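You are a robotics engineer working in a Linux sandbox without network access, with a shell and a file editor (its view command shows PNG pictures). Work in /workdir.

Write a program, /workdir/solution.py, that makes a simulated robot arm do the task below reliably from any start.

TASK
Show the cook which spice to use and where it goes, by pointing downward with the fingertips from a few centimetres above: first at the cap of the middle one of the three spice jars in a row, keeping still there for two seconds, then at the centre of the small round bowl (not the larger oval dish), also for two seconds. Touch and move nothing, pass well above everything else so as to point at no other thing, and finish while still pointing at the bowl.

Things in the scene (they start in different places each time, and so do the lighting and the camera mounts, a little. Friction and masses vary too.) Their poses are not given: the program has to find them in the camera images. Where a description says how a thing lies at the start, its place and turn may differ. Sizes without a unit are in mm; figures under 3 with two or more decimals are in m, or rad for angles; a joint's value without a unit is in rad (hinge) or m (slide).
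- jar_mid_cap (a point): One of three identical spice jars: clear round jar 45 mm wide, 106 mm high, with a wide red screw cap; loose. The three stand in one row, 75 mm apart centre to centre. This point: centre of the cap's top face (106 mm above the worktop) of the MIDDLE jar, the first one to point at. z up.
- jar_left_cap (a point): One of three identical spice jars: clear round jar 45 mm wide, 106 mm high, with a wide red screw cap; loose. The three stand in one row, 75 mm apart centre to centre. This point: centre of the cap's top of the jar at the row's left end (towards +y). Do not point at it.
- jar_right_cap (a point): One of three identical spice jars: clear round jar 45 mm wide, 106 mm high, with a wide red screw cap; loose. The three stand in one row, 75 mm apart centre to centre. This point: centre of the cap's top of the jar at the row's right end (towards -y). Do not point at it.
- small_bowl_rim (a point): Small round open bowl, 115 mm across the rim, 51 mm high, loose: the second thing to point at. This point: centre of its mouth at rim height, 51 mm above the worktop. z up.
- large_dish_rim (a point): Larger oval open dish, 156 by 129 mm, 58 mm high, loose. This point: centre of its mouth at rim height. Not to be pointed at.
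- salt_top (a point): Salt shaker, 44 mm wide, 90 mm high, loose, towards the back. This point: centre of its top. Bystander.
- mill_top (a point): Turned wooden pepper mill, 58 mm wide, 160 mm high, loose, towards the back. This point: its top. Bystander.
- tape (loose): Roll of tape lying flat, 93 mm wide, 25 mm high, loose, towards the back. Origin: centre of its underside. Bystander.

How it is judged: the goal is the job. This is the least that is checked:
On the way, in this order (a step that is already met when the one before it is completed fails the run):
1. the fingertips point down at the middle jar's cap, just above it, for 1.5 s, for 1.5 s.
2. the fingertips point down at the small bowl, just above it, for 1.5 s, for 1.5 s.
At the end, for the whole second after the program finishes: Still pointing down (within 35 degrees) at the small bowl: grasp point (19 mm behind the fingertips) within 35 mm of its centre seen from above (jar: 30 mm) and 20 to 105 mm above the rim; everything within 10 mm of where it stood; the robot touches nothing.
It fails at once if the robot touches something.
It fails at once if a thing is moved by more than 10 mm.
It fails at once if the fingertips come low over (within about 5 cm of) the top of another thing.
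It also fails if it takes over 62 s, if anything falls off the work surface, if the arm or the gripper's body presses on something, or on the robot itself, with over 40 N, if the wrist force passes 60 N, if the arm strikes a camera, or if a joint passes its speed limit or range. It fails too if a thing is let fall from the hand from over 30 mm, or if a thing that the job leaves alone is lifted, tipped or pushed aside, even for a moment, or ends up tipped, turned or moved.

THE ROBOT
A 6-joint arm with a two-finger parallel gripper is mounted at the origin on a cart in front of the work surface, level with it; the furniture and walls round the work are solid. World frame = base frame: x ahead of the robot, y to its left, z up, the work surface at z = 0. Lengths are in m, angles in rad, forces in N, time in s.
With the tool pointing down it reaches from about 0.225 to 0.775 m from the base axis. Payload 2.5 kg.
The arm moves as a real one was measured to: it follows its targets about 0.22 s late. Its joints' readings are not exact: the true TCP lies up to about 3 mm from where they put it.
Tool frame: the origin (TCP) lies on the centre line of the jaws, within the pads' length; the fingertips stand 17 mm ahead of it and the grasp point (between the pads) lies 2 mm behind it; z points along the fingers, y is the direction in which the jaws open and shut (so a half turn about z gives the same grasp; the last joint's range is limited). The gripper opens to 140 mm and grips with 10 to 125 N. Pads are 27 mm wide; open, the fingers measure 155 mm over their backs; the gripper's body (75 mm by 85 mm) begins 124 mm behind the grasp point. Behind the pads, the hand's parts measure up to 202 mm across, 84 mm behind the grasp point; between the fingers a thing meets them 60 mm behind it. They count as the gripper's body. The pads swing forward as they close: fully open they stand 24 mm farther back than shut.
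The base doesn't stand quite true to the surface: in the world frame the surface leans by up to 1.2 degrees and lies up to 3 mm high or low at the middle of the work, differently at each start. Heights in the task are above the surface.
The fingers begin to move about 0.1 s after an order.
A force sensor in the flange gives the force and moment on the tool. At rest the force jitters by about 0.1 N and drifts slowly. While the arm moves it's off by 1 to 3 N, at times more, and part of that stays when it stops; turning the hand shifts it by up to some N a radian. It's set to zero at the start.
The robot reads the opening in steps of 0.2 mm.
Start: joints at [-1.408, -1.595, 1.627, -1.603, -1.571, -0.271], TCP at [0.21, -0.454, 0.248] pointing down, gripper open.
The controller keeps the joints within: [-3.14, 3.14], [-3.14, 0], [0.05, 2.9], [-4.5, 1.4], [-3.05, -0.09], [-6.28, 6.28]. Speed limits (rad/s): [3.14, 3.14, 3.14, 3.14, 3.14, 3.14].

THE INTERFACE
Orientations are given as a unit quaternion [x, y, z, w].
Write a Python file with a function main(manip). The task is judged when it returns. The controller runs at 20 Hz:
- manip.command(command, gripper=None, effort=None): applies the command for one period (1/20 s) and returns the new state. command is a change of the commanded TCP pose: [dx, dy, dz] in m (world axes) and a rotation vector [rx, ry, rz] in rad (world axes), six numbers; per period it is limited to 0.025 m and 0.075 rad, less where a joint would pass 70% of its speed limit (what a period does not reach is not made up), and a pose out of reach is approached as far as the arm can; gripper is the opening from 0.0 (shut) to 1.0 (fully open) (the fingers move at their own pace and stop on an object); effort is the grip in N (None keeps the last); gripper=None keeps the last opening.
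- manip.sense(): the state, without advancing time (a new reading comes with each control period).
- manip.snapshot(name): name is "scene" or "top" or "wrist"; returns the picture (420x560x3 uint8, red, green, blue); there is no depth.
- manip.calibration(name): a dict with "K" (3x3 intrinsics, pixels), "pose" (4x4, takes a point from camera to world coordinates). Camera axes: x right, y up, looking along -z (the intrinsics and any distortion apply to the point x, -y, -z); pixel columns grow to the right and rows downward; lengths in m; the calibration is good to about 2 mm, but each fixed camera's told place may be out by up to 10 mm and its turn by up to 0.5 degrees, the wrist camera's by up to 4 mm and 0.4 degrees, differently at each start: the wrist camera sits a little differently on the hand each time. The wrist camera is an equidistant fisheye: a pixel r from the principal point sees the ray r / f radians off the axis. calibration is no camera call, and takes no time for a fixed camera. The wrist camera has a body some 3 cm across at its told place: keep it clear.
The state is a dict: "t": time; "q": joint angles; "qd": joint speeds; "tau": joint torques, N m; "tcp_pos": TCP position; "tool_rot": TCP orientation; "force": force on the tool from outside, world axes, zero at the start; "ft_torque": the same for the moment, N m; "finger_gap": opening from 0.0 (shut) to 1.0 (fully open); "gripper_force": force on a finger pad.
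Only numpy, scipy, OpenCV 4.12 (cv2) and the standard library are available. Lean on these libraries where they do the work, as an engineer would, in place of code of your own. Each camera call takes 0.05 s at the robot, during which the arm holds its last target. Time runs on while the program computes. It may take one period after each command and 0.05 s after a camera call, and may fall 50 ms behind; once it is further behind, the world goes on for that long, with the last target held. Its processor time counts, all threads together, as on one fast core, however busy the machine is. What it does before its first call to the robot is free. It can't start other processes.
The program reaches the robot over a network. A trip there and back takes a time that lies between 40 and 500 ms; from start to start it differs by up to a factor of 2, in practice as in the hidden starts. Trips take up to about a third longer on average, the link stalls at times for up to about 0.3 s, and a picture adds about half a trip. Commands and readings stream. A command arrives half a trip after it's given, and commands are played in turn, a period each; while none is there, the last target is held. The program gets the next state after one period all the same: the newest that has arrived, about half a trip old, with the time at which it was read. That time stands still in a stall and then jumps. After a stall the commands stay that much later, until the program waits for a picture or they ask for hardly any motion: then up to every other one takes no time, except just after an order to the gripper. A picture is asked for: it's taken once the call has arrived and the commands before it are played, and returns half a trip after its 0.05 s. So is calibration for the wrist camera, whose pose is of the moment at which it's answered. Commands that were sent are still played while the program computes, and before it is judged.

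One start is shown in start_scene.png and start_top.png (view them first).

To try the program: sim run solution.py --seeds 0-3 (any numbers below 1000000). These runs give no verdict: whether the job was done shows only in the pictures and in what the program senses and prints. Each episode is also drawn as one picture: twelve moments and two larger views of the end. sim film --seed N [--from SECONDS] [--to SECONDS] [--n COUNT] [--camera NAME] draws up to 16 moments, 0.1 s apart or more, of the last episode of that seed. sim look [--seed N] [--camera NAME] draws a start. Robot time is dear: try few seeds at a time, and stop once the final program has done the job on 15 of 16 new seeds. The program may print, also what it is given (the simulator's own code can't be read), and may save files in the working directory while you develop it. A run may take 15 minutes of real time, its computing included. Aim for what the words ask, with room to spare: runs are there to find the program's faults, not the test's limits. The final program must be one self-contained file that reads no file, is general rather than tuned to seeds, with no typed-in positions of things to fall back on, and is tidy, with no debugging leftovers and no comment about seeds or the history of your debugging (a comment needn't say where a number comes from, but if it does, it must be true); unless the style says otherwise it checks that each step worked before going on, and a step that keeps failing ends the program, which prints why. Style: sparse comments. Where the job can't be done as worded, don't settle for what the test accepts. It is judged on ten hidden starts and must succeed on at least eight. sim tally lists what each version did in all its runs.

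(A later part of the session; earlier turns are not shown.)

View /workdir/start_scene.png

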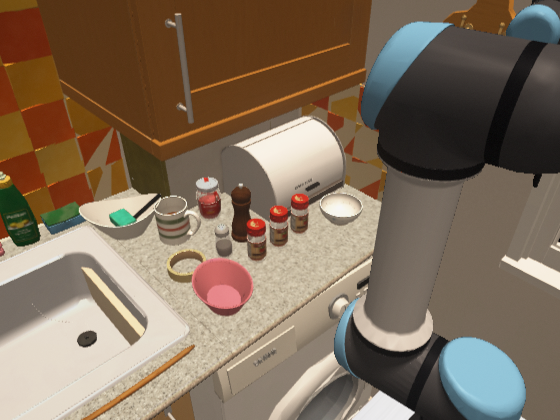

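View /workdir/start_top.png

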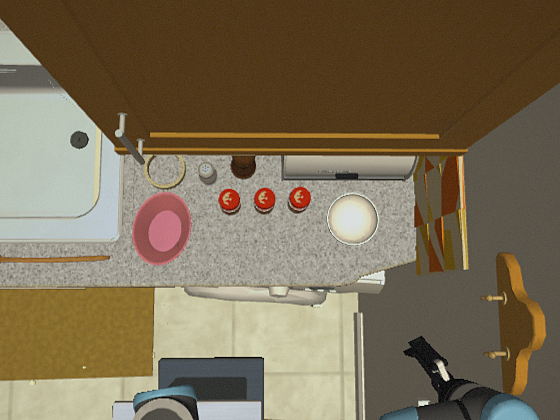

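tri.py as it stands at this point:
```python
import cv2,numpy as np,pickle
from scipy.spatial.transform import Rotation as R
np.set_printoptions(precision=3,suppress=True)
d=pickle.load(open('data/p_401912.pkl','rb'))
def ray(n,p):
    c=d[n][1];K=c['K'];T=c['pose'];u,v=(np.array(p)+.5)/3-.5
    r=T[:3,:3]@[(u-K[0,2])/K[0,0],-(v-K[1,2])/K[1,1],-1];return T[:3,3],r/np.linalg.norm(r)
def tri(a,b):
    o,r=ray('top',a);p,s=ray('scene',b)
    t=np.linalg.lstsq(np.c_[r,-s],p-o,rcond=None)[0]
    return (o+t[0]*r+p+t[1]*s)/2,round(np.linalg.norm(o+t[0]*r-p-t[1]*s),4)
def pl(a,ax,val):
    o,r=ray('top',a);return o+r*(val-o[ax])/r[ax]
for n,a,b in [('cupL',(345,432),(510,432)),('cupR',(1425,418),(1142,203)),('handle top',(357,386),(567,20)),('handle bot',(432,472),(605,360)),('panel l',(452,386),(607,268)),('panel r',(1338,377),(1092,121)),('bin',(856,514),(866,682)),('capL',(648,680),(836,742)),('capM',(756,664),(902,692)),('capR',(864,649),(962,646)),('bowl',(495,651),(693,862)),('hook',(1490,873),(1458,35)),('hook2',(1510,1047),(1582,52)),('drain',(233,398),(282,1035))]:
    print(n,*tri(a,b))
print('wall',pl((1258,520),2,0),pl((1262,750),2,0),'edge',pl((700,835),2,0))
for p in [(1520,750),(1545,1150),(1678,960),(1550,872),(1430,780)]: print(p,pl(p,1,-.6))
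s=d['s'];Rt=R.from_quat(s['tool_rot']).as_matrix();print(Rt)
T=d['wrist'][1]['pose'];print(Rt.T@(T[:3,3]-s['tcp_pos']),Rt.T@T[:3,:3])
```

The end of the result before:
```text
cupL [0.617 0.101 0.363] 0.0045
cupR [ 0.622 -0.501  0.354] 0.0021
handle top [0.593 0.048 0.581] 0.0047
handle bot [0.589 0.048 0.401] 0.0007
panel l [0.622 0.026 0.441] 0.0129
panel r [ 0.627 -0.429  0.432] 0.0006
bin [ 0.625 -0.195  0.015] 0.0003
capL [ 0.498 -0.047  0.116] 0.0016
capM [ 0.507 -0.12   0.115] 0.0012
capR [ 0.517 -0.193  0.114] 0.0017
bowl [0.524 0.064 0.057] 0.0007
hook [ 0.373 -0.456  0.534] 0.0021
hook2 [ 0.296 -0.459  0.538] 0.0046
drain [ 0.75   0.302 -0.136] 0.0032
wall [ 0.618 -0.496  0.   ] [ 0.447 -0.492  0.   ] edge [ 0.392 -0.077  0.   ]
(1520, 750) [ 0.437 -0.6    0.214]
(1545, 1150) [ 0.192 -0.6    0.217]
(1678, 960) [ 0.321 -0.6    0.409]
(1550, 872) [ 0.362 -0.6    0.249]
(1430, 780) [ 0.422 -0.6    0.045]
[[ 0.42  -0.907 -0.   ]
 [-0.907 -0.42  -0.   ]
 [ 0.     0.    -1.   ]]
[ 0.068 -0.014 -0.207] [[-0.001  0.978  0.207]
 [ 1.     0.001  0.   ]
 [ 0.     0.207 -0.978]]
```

```bash
cd /workdir; mkdir -p looks; for s in $(seq 10 45); do f=$(sim look --seed $s --camera top | awk '{print $2}'); cp $f looks/top_$s.png; done; python3 -c "
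import cv2,numpy as np
I=[cv2.imread(f'looks/top_{i}.png')[120:300,100:470] for i in range(10,45)]
cv2.imwrite('t.png',np.vstack([np.hstack(I[k:k+5]) for k in range(0,35,5)]))
"; sim tally
```

View /workdir/t.png

```text
version 1, probe.py: 2 runs, on seeds 1-2; peak wrist force 0 N, highest fall 0 mm, largest shift of a thing to be left alone 0 mm
The program as it stands hasn't run.
```

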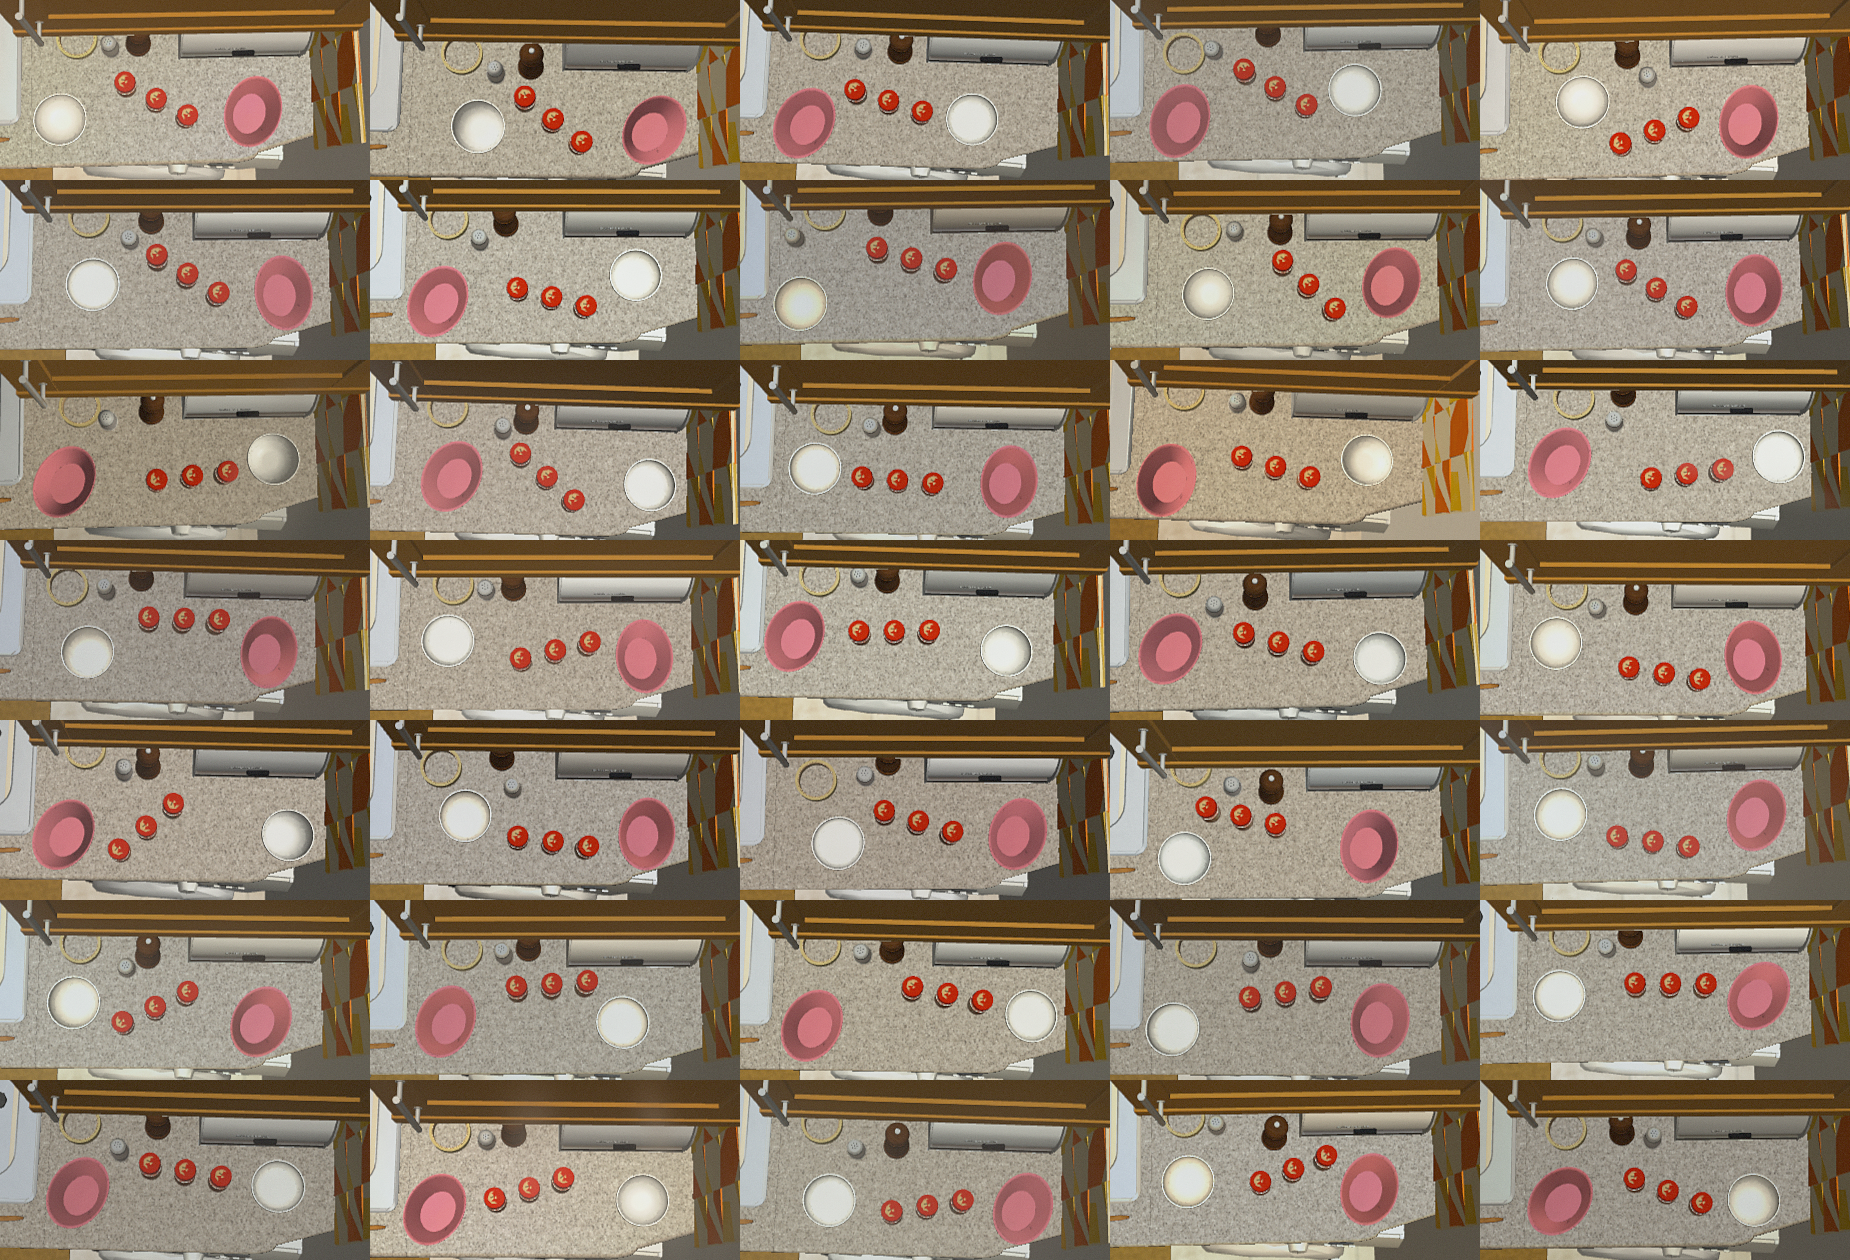

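```bash
cd /workdir; cat > solution.py <<'E'
"""Point down at the middle spice jar, then at the small round bowl."""
from itertools import combinations

import cv2
import numpy as np
from scipy.spatial.transform import Rotation

CAP_TOP = 0.106
CAP_MIDDLE = 0.097      # the cap's outline is centred on its mid-height
CAP_RADIUS = 0.0225
JAR_PITCH = 0.075
BOWL_RIM = 0.051
BOWL_RADIUS = 0.0575

TIP = 0.017             # fingertips ahead of the TCP
STANDOFF = 0.038        # fingertips above the thing pointed at
TRAVEL_Z = 0.27         # fingertip height between things
DWELL = 2.4

# The hand leans just enough to keep the wrist off the wall cupboard and the right-hand wall.
WRIST_REACH = 0.38      # from the thing pointed at to the wrist
WRIST_MAX_X = 0.485
WRIST_MIN_Y = -0.31

PERIOD = 0.05
SPEED = 0.18
TURN_SPEED = 0.7
CONTACT_FORCE = 25.0
TRIES = 3

PIXEL = 0.001           # plan view scale
WORKTOP_CENTRE = np.array([0.53, -0.15])
WORKTOP_SIZE = (0.36, 0.84)
CLOSE_UP_SIZE = (0.28, 0.28)
AGREEMENT = 0.032       # most that the top and wrist cameras may differ


class Failure(Exception):
    pass


class PlanView:
    """A camera picture resampled onto a horizontal plane; columns run along x, rows along y."""

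    def __init__(self, picture, calibration, fisheye, height, centre, size):
        self.origin = centre - np.array(size) / 2
        x, y = np.meshgrid(*(o + np.arange(0, s, PIXEL) for o, s in zip(self.origin, size)))
        pose, K = np.asarray(calibration["pose"]), np.asarray(calibration["K"])
        rays = (np.dstack([x, y, np.full_like(x, height)]) - pose[:3, 3]) @ pose[:3, :3] * [1, -1, -1]
        uv = rays[..., :2] / rays[..., 2:]
        if fisheye:
            r = np.maximum(np.linalg.norm(uv, axis=2, keepdims=True), 1e-9)
            uv *= np.arctan(r) / r
        pixels = (uv @ K[:2, :2].T + K[:2, 2]).astype(np.float32)
        self.image = cv2.remap(picture, pixels, None, cv2.INTER_LINEAR)

    def to_world(self, pixel):
        return self.origin + PIXEL * np.asarray(pixel)


def find_middle_cap(view):
    """The centre of the middle one of three evenly spaced red discs, or None."""
    hue, saturation, value = cv2.split(cv2.cvtColor(view.image, cv2.COLOR_RGB2HSV))
    red = ((hue < 9) | (hue > 174)) & (saturation > 125) & (value > 80)
    red = cv2.morphologyEx(red.astype(np.uint8), cv2.MORPH_OPEN, np.ones((3, 3), np.uint8))
    caps = []
    for contour in cv2.findContours(red, cv2.RETR_EXTERNAL, cv2.CHAIN_APPROX_SIMPLE)[0]:
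        hull = cv2.convexHull(contour)
        m = cv2.moments(hull)
        area = m["m00"] / (np.pi * (CAP_RADIUS / PIXEL) ** 2)
        if 0.6 < area < 1.7 and cv2.minEnclosingCircle(hull)[1] * PIXEL < 1.6 * CAP_RADIUS:
            caps.append(view.to_world([m["m10"] / m["m00"], m["m01"] / m["m00"]]))
    best, least = None, 0.02
    for a, b in combinations(caps, 2):
        for middle in caps:
            error = np.linalg.norm((a + b) / 2 - middle) + abs(np.linalg.norm(a - b) / 2 - JAR_PITCH)
            if error < least:
                best, least = middle, error
    return best


def find_bowl(view):
    """The centre of a pale, smooth disc the size of the bowl's rim, or None."""
    pale = cv2.GaussianBlur(view.image.min(axis=2), (0, 0), 1.5)
    radius = BOWL_RADIUS / PIXEL
    circles = cv2.HoughCircles(pale, cv2.HOUGH_GRADIENT, 1, radius / 2, param1=50, param2=12,
                               minRadius=int(0.92 * radius), maxRadius=int(1.08 * radius))
    if circles is None:
        return None
    edges = np.argwhere(cv2.Canny(pale, 25, 50))[:, ::-1]
    for centre in circles[0, :6, :2]:
        polar = cv2.warpPolar(pale, (int(1.4 * radius), 90), tuple(centre), int(1.4 * radius),
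                              cv2.WARP_POLAR_LINEAR | cv2.WARP_FILL_OUTLIERS)
        inside = np.median(polar[:, :int(0.7 * radius)])
        outside = np.median(polar[:, int(1.15 * radius):])
        if inside > 1.1 * outside:
            rim = fit_rim(polar, radius)
            if rim is not None:
                return view.to_world(centre + rim)
    return None


def fit_rim(polar, radius):
    """Offset of the rim's centre from the centre of a polar picture, or None if it isn't round."""
    first, last = int(0.85 * radius), int(1.2 * radius)
    slope = cv2.Sobel(polar, cv2.CV_32F, 1, 0)[:, first:last]
    reach = first + slope.argmin(axis=1)
    angle = np.linspace(0, 2 * np.pi, len(reach), endpoint=False)
    points = reach[:, None] * np.c_[np.cos(angle), np.sin(angle)]
    fit = least_squares(lambda p: np.linalg.norm(points - p[:2], axis=1) - p[2], [0, 0, radius],
                        loss="cauchy")
    is_round = np.mean(np.abs(fit.fun) < 2.5) > 0.6
    return fit.x[:2] if is_round and abs(fit.x[2] / radius - 1) < 0.1 else None


def locate(manip, camera, name, finder, height, centre, size):
    for _ in range(TRIES):
        picture = manip.snapshot(camera)
        found = finder(PlanView(picture, manip.calibration(camera), camera == "wrist", height, centre, size))
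        if found is not None:
            return found
    raise Failure(f"the {camera} camera can't find the {name}")


def pointing_pose(spot, top, tip_z):
    """TCP pose with the fingertips at height tip_z, aimed at spot, the camera on the robot's side."""
    lean = np.array([max(spot[0] - WRIST_MAX_X, 0), min(spot[1] - WRIST_MIN_Y, 0)]) / WRIST_REACH
    z = np.append(lean, -np.sqrt(1 - lean @ lean))
    y = np.cross(z, [-1, 0, 0])
    y /= np.linalg.norm(y)
    # Aiming through a point a little above the top keeps leaning fingers over it as well.
    aim = np.append(spot, top + STANDOFF / 2)
    tip = aim + z * (tip_z - aim[2]) / z[2]
    return tip - TIP * z, Rotation.from_matrix(np.c_[np.cross(y, z), y, z])


class Arm:
    def __init__(self, manip):
        self.manip = manip
        self.state = manip.sense()
        self.position, self.rotation = self.measured()

    def measured(self):
        return np.array(self.state["tcp_pos"]), Rotation.from_quat(self.state["tool_rot"])

    def step(self, change=(0.0,) * 6):
        self.state = self.manip.command(change, gripper=0.0)
        if np.linalg.norm(self.state["force"]) > CONTACT_FORCE:
            raise Failure("the hand met something")

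    def wait_for(self, condition, timeout):
        deadline = self.state["t"] + timeout
        while not condition():
            if self.state["t"] > deadline:
                return False
            self.step()
        return True

    def shut_fingers(self):
        if not self.wait_for(lambda: self.state["finger_gap"] < 0.02, 4.0):
            raise Failure("the fingers won't shut")

    def on_target(self):
        position, rotation = self.measured()
        return (np.linalg.norm(position - self.position) < 0.002
                and (rotation * self.rotation.inv()).magnitude() < 0.01
                and np.abs(self.state["qd"]).max() < 0.02)

    def glide(self, position, rotation):
        change = np.r_[position - self.position, (rotation * self.rotation.inv()).as_rotvec()]
        duration = 0.6 + max(np.linalg.norm(change[:3]) / SPEED, np.linalg.norm(change[3:]) / TURN_SPEED)
        progress = (1 - np.cos(np.linspace(0, np.pi, int(duration / PERIOD) + 1))) / 2
        for share in np.diff(progress):
            self.step(share * change)
        self.position, self.rotation = position, rotation

    def move(self, position, rotation):
        for _ in range(TRIES):
            self.glide(position, rotation)
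            if self.wait_for(self.on_target, 2.5):
                return
            self.position, self.rotation = self.measured()
        raise Failure(f"the hand can't reach {position.round(3)}")

    def dwell(self):
        # Timed on the robot's clock, since idle commands may take no time.
        end = self.state["t"] + DWELL
        while self.state["t"] < end:
            self.step()
        if not self.on_target():
            raise Failure("the hand didn't keep still")


def point_at(arm, name, finder, rough, outline_z, top):
    arm.move(*pointing_pose(rough, top, TRAVEL_Z))
    spot = locate(arm.manip, "wrist", name, finder, outline_z, rough, CLOSE_UP_SIZE)
    if np.linalg.norm(spot - rough) > AGREEMENT:
        raise Failure(f"the cameras disagree on where the {name} is")
    arm.move(*pointing_pose(spot, top, top + STANDOFF))
    arm.dwell()
    print(f"pointed at the {name} at {spot.round(3)}, {1000 * np.linalg.norm(spot - rough):.0f} mm "
          f"from the top camera's estimate, until t = {arm.state['t']:.1f} s")
    return spot


def main(manip):
    try:
        arm = Arm(manip)
        cap = locate(manip, "top", "middle jar", find_middle_cap, CAP_MIDDLE, WORKTOP_CENTRE, WORKTOP_SIZE)
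        bowl = locate(manip, "top", "bowl", find_bowl, BOWL_RIM, WORKTOP_CENTRE, WORKTOP_SIZE)
        arm.shut_fingers()
        # The hand starts beside the wall and its hooks: leave it squarely before turning.
        arm.move(np.array([arm.position[0], WRIST_MIN_Y, TRAVEL_Z + TIP]), arm.rotation)
        cap = point_at(arm, "middle jar", find_middle_cap, cap, CAP_MIDDLE, CAP_TOP)
        arm.move(*pointing_pose(cap, CAP_TOP, TRAVEL_Z))
        point_at(arm, "bowl", find_bowl, bowl, BOWL_RIM, BOWL_RIM)
    except Failure as failure:
        print(f"stopped: {failure}")
E
sed -i '/edges = np.argwhere/d; s/^from scipy.spatial/from scipy.optimize import least_squares\nfrom scipy.spatial/' solution.py
cat > det.py <<'E'
import cv2,numpy as np,pickle,glob,time,solution as S
cal=pickle.load(open('data/p_401912.pkl','rb'))['top'][1]
out=[]
for f in sorted(glob.glob('looks/top_*.png')):
    im=cv2.imread(f)[...,::-1].copy();t=time.time()
    v=S.PlanView(im,cal,False,S.CAP_MIDDLE,S.WORKTOP_CENTRE,S.WORKTOP_SIZE);c=S.find_middle_cap(v)
    w=S.PlanView(im,cal,False,S.BOWL_RIM,S.WORKTOP_CENTRE,S.WORKTOP_SIZE);b=S.find_bowl(w)
    if c is None or b is None: print(f,c,b,time.time()-t)
    I=w.image.copy()
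    if b is not None: cv2.circle(I,tuple(((b-w.origin)/S.PIXEL).round().astype(int)),57,(0,0,255),2)
    if c is not None: cv2.circle(I,tuple(((c-w.origin)/S.PIXEL).round().astype(int)),8,(0,255,0),-1)
    out.append(cv2.resize(I.transpose(1,0,2)[::-1,::-1,::-1],None,fx=.4,fy=.4,interpolation=cv2.INTER_AREA))
cv2.imwrite('t.png',np.vstack([np.hstack(out[k:k+6]) for k in range(0,len(out)//6*6,6)]))
E
python3 det.py
cat > clear.py <<'E'
import numpy as np,solution as S
from scipy.spatial.transform import Rotation as R
from scipy.optimize import least_squares
D=[.1625,0,0,.1333,.0997,.0996];A=[0,-.425,-.3922,0,0,0];AL=[np.pi/2,0,0,np.pi/2,-np.pi/2,0]
def fk(q):
    T=np.diag([-1.,-1,1,1]);o=[]
    for i in range(6):
        c,s,ca,sa=np.cos(q[i]),np.sin(q[i]),np.cos(AL[i]),np.sin(AL[i])
        T=T@np.array([[c,-s*ca,s*sa,A[i]*c],[s,c*ca,-c*sa,A[i]*s],[0,sa,ca,D[i]],[0,0,0,1]]);o.append(T)
    return o
q0=np.array([-1.4083,-1.5945,1.6272,-1.6035,-1.5708,-.2713]);p0=np.array([.2102,-.4537,.2482]);r0=R.from_quat([.8427,-.5384,0,0])
F=fk(q0)[-1];X=np.eye(4);X[:3,:3]=r0.as_matrix();X[:3,3]=p0;E=np.linalg.inv(F)@X;print(E.round(3))
def ik(p,r,q):
    def f(q):
        T=fk(q)[-1]@E;return np.r_[T[:3,3]-p,.3*(R.from_matrix(T[:3,:3])*r.inv()).as_rotvec()]
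    return least_squares(f,q,method='lm').x
def spheres(q):
    o=fk(q);T=o[-1]@E;L=[]
    def seg(a,b,r,n):
        for s in np.linspace(0,1,6):L.append((a+(b-a)*s,r,n))
    P=[t[:3,3] for t in o];Z=[t[:3,2] for t in o]
    seg(P[1],P[2],.05,'fore');seg(P[2]-.03*Z[2],P[3],.05,'w1');seg(P[3]-.03*Z[3],P[4],.05,'w2');seg(P[4]-.03*Z[4],P[5],.05,'w3')
    t=lambda *v:T[:3,:3]@v+T[:3,3]
    seg(t(0,0,-.227),t(0,0,-.13),.048,'body');seg(t(0,-.05,-.09),t(0,.05,-.09),.022,'knuckle');seg(t(0,0,0),t(0,0,-.08),.018,'fing');L.append((t(.068,-.014,-.207),.02,'cam'))
    return L
B={'cup':([.612,-.6,.32],[1,.105,1.2]),'handle':([.58,.038,.39],[.62,.058,.59]),'wall':([-.3,-.7,-1],[1,-.492,2]),'rack':([.22,-.6,.45],[.45,-.452,.66]),'bin':([.62,-.5,0],[.9,-.19,.2])}
def clr(q):
    return min((round(np.linalg.norm(np.maximum(0,np.maximum(np.array(a)-p,p-np.array(b))))-r,3),n,k) for p,r,n in spheres(q) for k,(a,b) in B.items())
def path(ps,q):
    res=[]
    for (a,ra),(b,rb) in zip(ps,ps[1:]):
        m=[]
        for s in np.linspace(0,1,9):
            q=ik(a+(b-a)*s,R.from_rotvec(s*(rb*ra.inv()).as_rotvec())*ra,q);m.append(clr(q))
        res.append(min(m))
    return res,q
st=(np.array([.21,S.WRIST_MIN_Y,.287]),r0);print('start',clr(q0));qs=ik(*st,q0)
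for c,b in [((.57,-.06),(.56,.06)),((.57,-.23),(.56,-.435)),((.45,-.23),(.47,-.435)),((.45,-.06),(.45,.13)),((.5,-.15),(.5,-.33)),((.5,-.15),(.485,.05))]:
    c,b=np.array(c),np.array(b);pp=S.pointing_pose
    ps=[st,pp(c,.106,.27),pp(c,.106,.144),pp(c,.106,.27),pp(b,.051,.27),pp(b,.051,.089)]
    r,q=path(ps,qs);print(c,b,[(float(x[0]),)+x[1:] for x in r],q.round(2),'tilt',[np.degrees(np.arccos(-ps[i][1].as_matrix()[2,2])).round(0) for i in (2,5)])
E
python3 clear.py
```

View /workdir/t.png

```text
looks/top_24.png [ 0.48145133 -0.23265256] None 0.03302335739135742
[[ 0.     1.    -0.    -0.001]
 [-1.     0.     0.    -0.   ]
 [ 0.     0.     1.     0.227]
 [ 0.     0.     0.     1.   ]]
start (np.float64(-0.039), 'w2', 'rack')
[ 0.57 -0.06] [0.56 0.06] [(0.06, 'body', 'cup'), (0.037, 'body', 'cup'), (0.037, 'body', 'cup'), (0.038, 'body', 'handle'), (0.033, 'w3', 'handle')] [-0.15 -1.5   1.98 -2.25 -1.54  2.99] tilt [np.float64(13.0), np.float64(11.0)]
[ 0.57 -0.23] [ 0.56  -0.435] [(0.06, 'body', 'cup'), (0.037, 'body', 'cup'), (0.037, 'body', 'cup'), (0.06, 'body', 'cup'), (0.03, 'knuckle', 'wall')] [-0.8  -1.25  1.78 -2.48 -1.66  2.29] tilt [np.float64(13.0), np.float64(23.0)]
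[ 0.45 -0.23] [ 0.47  -0.435] [(0.066, 'cam', 'rack'), (0.112, 'w2', 'cup'), (0.112, 'w2', 'cup'), (0.077, 'knuckle', 'rack'), (0.03, 'knuckle', 'wall')] [-0.83 -1.31  1.81 -2.31 -1.8   2.29] tilt [np.float64(0.0), np.float64(19.0)]
[ 0.45 -0.06] [0.45 0.13] [(0.066, 'cam', 'rack'), (0.112, 'w2', 'cup'), (0.112, 'w2', 'cup'), (0.08, 'w3', 'handle'), (0.099, 'w2', 'handle')] [-0.01 -1.6   2.   -1.98 -1.57  3.14] tilt [np.float64(0.0), np.float64(0.0)]
[ 0.5  -0.15] [ 0.5  -0.33] [(0.066, 'cam', 'rack'), (0.072, 'body', 'cup'), (0.072, 'body', 'cup'), (0.059, 'w1', 'rack'), (0.051, 'w1', 'rack')] [-0.8  -1.33  1.73 -2.03 -1.58  2.34] tilt [np.float64(2.0), np.float64(4.0)]
[ 0.5  -0.15] [0.485 0.05 ] [(0.066, 'cam', 'rack'), (0.072, 'body', 'cup'), (0.072, 'body', 'cup'), (0.045, 'w3', 'handle'), (0.045, 'w2', 'handle')] [-0.17 -1.55  1.96 -1.98 -1.57  2.97] tilt [np.float64(2.0), np.float64(0.0)]
```

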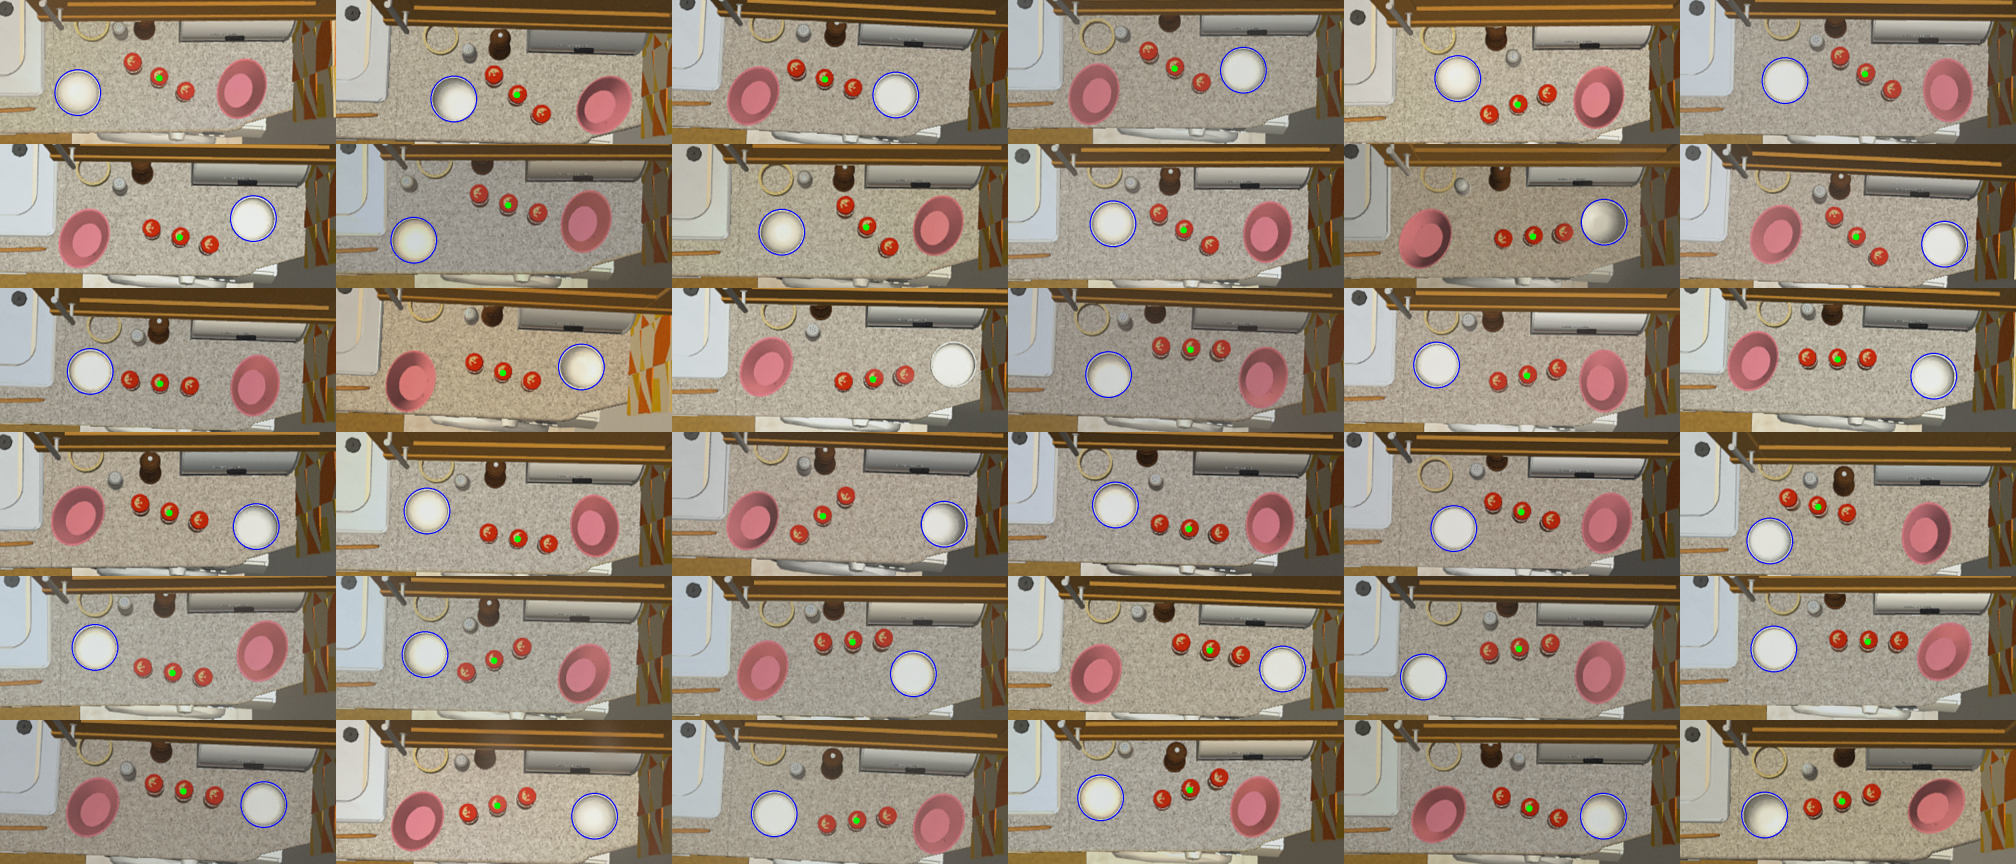

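```bash
cd /workdir; cat > dbg.py <<'E'
import cv2,numpy as np,pickle,solution as S
cal=pickle.load(open('data/p_401912.pkl','rb'))['top'][1]
o=[]
for s in (24,20,32,11):
  im=cv2.imread(f'looks/top_{s}.png')[...,::-1].copy()
  w=S.PlanView(im,cal,False,S.BOWL_RIM,S.WORKTOP_CENTRE,S.WORKTOP_SIZE)
  pale = cv2.GaussianBlur(w.image.min(axis=2), (0, 0), 1.5)
  c=cv2.HoughCircles(pale, cv2.HOUGH_GRADIENT, 1, 28, param1=50, param2=12,minRadius=52, maxRadius=62);print(c[0,:4])
  p=cv2.warpPolar(pale,(80,90),tuple(c[0,0,:2]),80,8);print(np.median(p[:,:40]),np.median(p[:,66:]),48+cv2.Sobel(p,5,1,0)[:,48:69].argmin(1))
  o.append(cv2.resize(p,None,fx=4,fy=4))
cv2.imwrite('t.png',np.hstack(o))
E
python3 dbg.py
```

View /workdir/t.png

```text
[[166.5 133.5  55.9]
 [178.5 591.5  57. ]
 [ 92.5 393.5  60.3]
 [148.5 616.5  60.3]]
229.0 156.0 [60 60 51 52 53 61 61 61 51 60 60 60 60 60 60 61 61 59 59 58 58 58 58 59
 58 58 58 58 58 58 57 57 56 56 57 57 56 56 56 56 56 56 56 56 56 56 56 56
 56 56 56 56 56 56 56 48 48 56 56 56 48 48 48 48 68 67 67 66 67 67 68 68
 48 48 48 48 49 48 48 48 49 49 49 49 49 50 50 50 51 51]
[[164.5 190.5  54.8]
 [230.5 831.5  61.4]
 [129.5 649.5  56.4]
 [192.5 329.5  61.4]]
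175.0 122.0 [55 55 55 55 55 55 55 55 55 55 54 56 56 55 55 55 55 56 55 55 55 55 55 55
 55 55 54 55 56 55 55 55 55 56 55 54 55 55 56 56 57 57 57 57 58 58 58 58
 58 58 59 59 58 58 58 58 59 59 58 58 58 58 58 58 58 58 58 59 59 58 58 57
 57 58 57 57 57 57 57 57 57 57 56 56 56 56 56 56 55 55]
[[119.5 566.5  54.8]
 [264.5 612.5  52.6]
 [150.5 179.5  59.2]
 [134.5 211.5  54.8]]
211.0 138.0 [56 48 48 48 56 48 55 55 55 55 55 55 56 55 55 55 55 56 56 55 55 48 57 57
 56 48 56 56 56 57 57 49 49 57 57 57 49 57 57 59 59 58 58 58 58 59 59 59
 59 59 59 59 58 58 58 59 59 59 58 58 58 58 58 58 58 57 58 59 59 51 51 58
 58 58 58 51 50 50 50 50 49 57 57 57 56 57 48 49 49 49]
[[111.5 544.5  58. ]
 [ 59.5 643.5  60.3]
 [173.5 301.5  61.4]
 [ 66.5 697.5  55.9]]
220.0 148.0 [58 58 58 58 58 58 59 58 58 58 58 57 59 58 58 58 58 58 58 58 58 58 58 58
 58 57 57 58 57 57 57 57 57 57 57 57 57 57 57 57 58 58 58 57 57 57 57 57
 57 57 56 56 57 57 57 57 57 56 56 57 57 57 57 57 57 57 58 58 58 58 57 57
 58 58 58 58 58 58 57 57 57 49 49 57 57 58 58 58 58 58]
```

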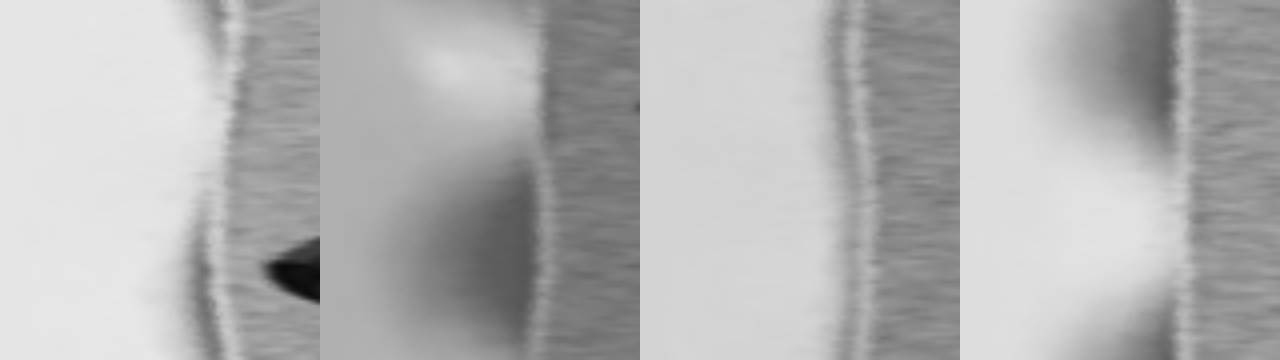

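```bash
cd /workdir; python3 - <<'E'
s=open('solution.py').read()
a=s.index('def find_bowl');b=s.index('def locate')
s=s[:a]+'''def find_bowl(view):
    """The centre of a pale ring the size of the bowl's rim, or None."""
    pale = cv2.GaussianBlur(view.image.min(axis=2).astype(np.float32), (0, 0), 1.5)
    gx, gy = cv2.Sobel(pale, -1, 1, 0), cv2.Sobel(pale, -1, 0, 1)
    strength = np.hypot(gx, gy) + EDGE_FLOOR
    gx, gy = gx / strength, gy / strength
    radius = BOWL_RADIUS / PIXEL
    half = int(1.2 * radius)
    y, x = np.mgrid[-half:half + 1, -half:half + 1]
    distance = np.maximum(np.hypot(x, y), 1)
    best, most = None, MIN_RIM_SCORE
    for r in radius * np.linspace(0.94, 1.06, 5):
        ring = np.exp(-(distance - r) ** 2 / 2)
        inward = -ring / ring.sum() / distance
        score = sum(cv2.filter2D(g, -1, inward * axis, borderType=cv2.BORDER_CONSTANT)
                    for g, axis in ((gx, x), (gy, y)))
        _, peak, _, pixel = cv2.minMaxLoc(score)
        if peak > most:
            best, most = view.to_world(pixel), peak
    return best


'''+s[b:]
s=s.replace('from scipy.optimize import least_squares\n','')
s=s.replace('AGREEMENT =','EDGE_FLOOR = 15.0       # weaker gradients count for little\nMIN_RIM_SCORE = 0.4     # 1 is a sharp edge all the way round\nAGREEMENT =')
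s=s.replace("WRIST_MIN_Y, TRAVEL_Z + TIP])","WRIST_MIN_Y, arm.position[2]])")
open('solution.py','w').write(s)
E
cat > det2.py <<'E'
import cv2,numpy as np,pickle,glob,time,solution as S
cal=pickle.load(open('data/p_401912.pkl','rb'))['top'][1]
mm=cv2.minMaxLoc;L=[]
def spy(s):
    r=mm(s);L.append((r[1],r[3],s));return r
cv2.minMaxLoc=spy
for f in sorted(glob.glob('looks/top_*.png')):
    L.clear();im=cv2.imread(f)[...,::-1].copy();t=time.process_time()
    S.find_bowl(S.PlanView(im,cal,False,S.BOWL_RIM,S.WORKTOP_CENTRE,S.WORKTOP_SIZE));t=time.process_time()-t
    i=int(np.argmax([l[0] for l in L]));M=np.max([l[2] for l in L],0);cv2.circle(M,L[i][1],25,0,-1)
    print(f[-6:-4],i,round(L[i][0],2),round(float(M.max()),2),round(t,2),end=' | ')
E
python3 det2.py; python3 det.py
cat > trial.py <<'E'
import pickle,numpy as np
src=open('/workdir/solution.py').read()
E
cat > mk.sh <<'E'
# development copy of solution.py that also records its pictures and states
sed 's/^def main(manip)/def job(manip)/' solution.py > trial.py
cat >> trial.py <<'P'

import pickle
class Rec:
    def __init__(s,m): s.m=m; s.pics=[]; s.states=[]
    def sense(s): return s.m.sense()
    def command(s,*a,**k): r=s.m.command(*a,**k); s.states.append(r); return r
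    def snapshot(s,n): p=s.m.snapshot(n); s.pics.append([n,p]); return p
    def calibration(s,n): c=s.m.calibration(n); s.pics[-1].append(c); return c
def main(manip):
    r=Rec(manip); job(r)
    r.snapshot('wrist'); r.calibration('wrist')
    n='data/r_%d.pkl'%int(r.pics[0][2]['pose'][0,3]*1e6); print(n); pickle.dump((r.pics,r.states),open(n,'wb'))
P
E
sh mk.sh; sim run trial.py --seeds 2
```

```text
10 2 0.68 0.32 0.24 | 11 2 0.77 0.33 0.11 | 12 2 0.71 0.33 0.11 | 13 2 0.72 0.31 0.11 | 14 2 0.68 0.31 0.11 | 15 2 0.72 0.31 0.11 | 16 2 0.72 0.34 0.12 | 17 2 0.57 0.39 0.11 | 18 2 0.55 0.29 0.12 | 19 2 0.65 0.32 0.11 | 20 1 0.71 0.35 0.12 | 21 2 0.68 0.38 0.12 | 22 2 0.72 0.34 0.12 | 23 1 0.71 0.35 0.11 | 24 2 0.78 0.36 0.11 | 25 2 0.72 0.34 0.11 | 26 2 0.75 0.31 0.12 | 27 1 0.68 0.34 0.11 | 28 2 0.77 0.37 0.12 | 29 2 0.71 0.34 0.12 | 30 2 0.66 0.36 0.12 | 31 2 0.73 0.33 0.12 | 32 2 0.75 0.35 0.12 | 33 2 0.76 0.36 0.12 | 34 2 0.73 0.32 0.12 | 35 2 0.7 0.36 0.11 | 36 2 0.75 0.31 0.11 | 37 2 0.71 0.38 0.12 | 38 2 0.73 0.34 0.11 | 39 2 0.73 0.31 0.11 | 40 3 0.66 0.31 0.12 | 41 2 0.7 0.34 0.11 | 42 2 0.76 0.31 0.12 | 43 2 0.7 0.35 0.12 | 44 2 0.7 0.36 0.12 | 45 2 0.72 0.33 0.12 | seed 2: ran (22.16 s, 0.13 s of it while the program computed)
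  peaks (forces smoothed over 0.04 s; joint_speed as a share of its limit): {'wrist_N': 1.02, 'joint_speed': 0.37}
  printed:
    pointed at the middle jar at [ 0.532 -0.228], 2 mm from the top camera's estimate, until t = 11.8 s
    pointed at the bowl at [ 0.529 -0.408], 2 mm from the top camera's estimate, until t = 20.3 s
    data/r_363251.pkl
seed 2 drawn, picture: /workdir/pics/film_3_2.png
1 run
```

View /workdir/pics/film_3_2.png

```bash
cd /workdir; cat > show.py <<'E'
import cv2,numpy as np,pickle,sys,solution as S
from scipy.spatial.transform import Rotation as R
mm=cv2.minMaxLoc;L=[]
def spy(s):
    r=mm(s);L.append(round(r[1],2));return r
cv2.minMaxLoc=spy
rows=[]
for f in sys.argv[1:]:
    pics,st=pickle.load(open(f,'rb'));row=[]
    top=[p for p in pics if p[0]=='top'];w=[p for p in pics if p[0]=='wrist']
    for p,fn,h in ((w[0],S.find_middle_cap,S.CAP_MIDDLE),(w[-2],S.find_bowl,S.BOWL_RIM)):
        r=fn(S.PlanView(top[0][1],top[0][2],False,h,S.WORKTOP_CENTRE,S.WORKTOP_SIZE));L.clear()
        v=S.PlanView(p[1],p[2],True,h,r,S.CLOSE_UP_SIZE);c=fn(v);I=v.image.copy()
        if c is not None: cv2.circle(I,tuple(((c-v.origin)/S.PIXEL).round().astype(int)),57 if h<.06 else 23,(0,0,255),1)
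        row.append(I[:280,:280,::-1])
    row.append(cv2.resize(w[-1][1][...,::-1],(373,280)));rows.append(np.hstack(row))
    t=np.array([s['t'] for s in st]);P=np.array([s['tcp_pos'] for s in st]);Z=R.from_quat([s['tool_rot'] for s in st]).apply([0,0,1]);tip=P+.017*Z
    out=[]
    for z in (.144,.089):
        k=np.where(abs(tip[:,2]-z)<.002)[0];g=max(np.split(k,np.where(np.diff(k)>1)[0]+1),key=len) if len(k) else None
        if g is not None: out.append('hold %.1fs tilt %.0f'%(t[g[-1]]-t[g[0]],np.degrees(np.arccos(-Z[g[-1],2]))))
    print(f,len(pics),'rim',max(L),out,'Fmax %.1f'%max(np.linalg.norm(s['force']) for s in st))
if len(rows)>1:
    if len(rows)%2: rows.append(rows[0]*0)
    rows=[np.hstack(rows[i:i+2]) for i in range(0,len(rows),2)]
cv2.imwrite('t.png',np.vstack(rows))
E
python3 show.py data/r_363251.pkl
```

View /workdir/t.png

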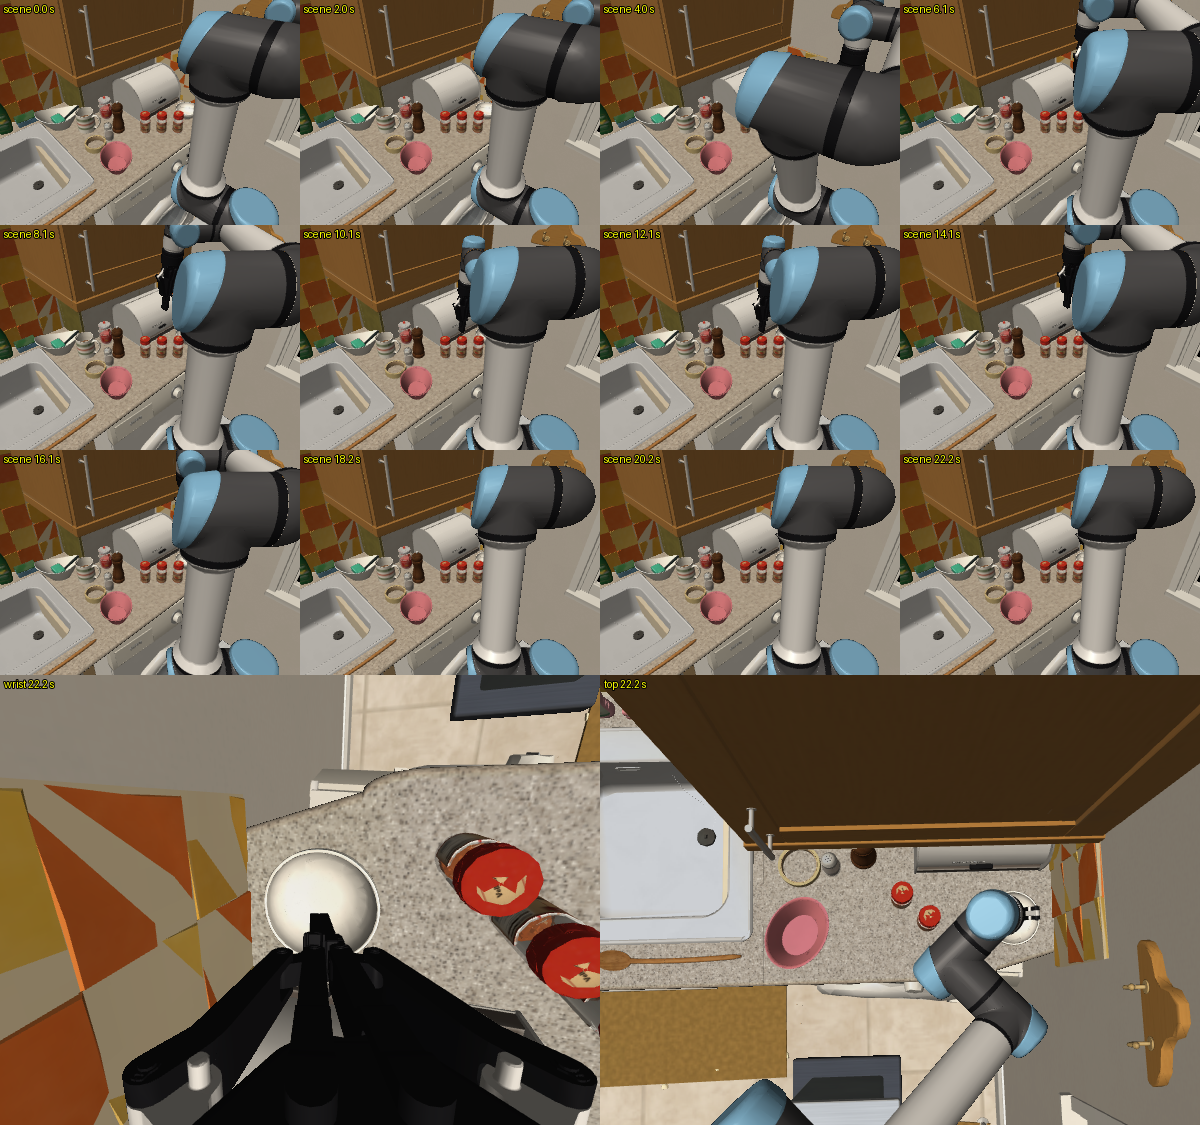

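```text
data/r_363251.pkl 5 rim 0.75 ['hold 2.9s tilt 7', 'hold 2.5s tilt 16'] Fmax 5.0
```

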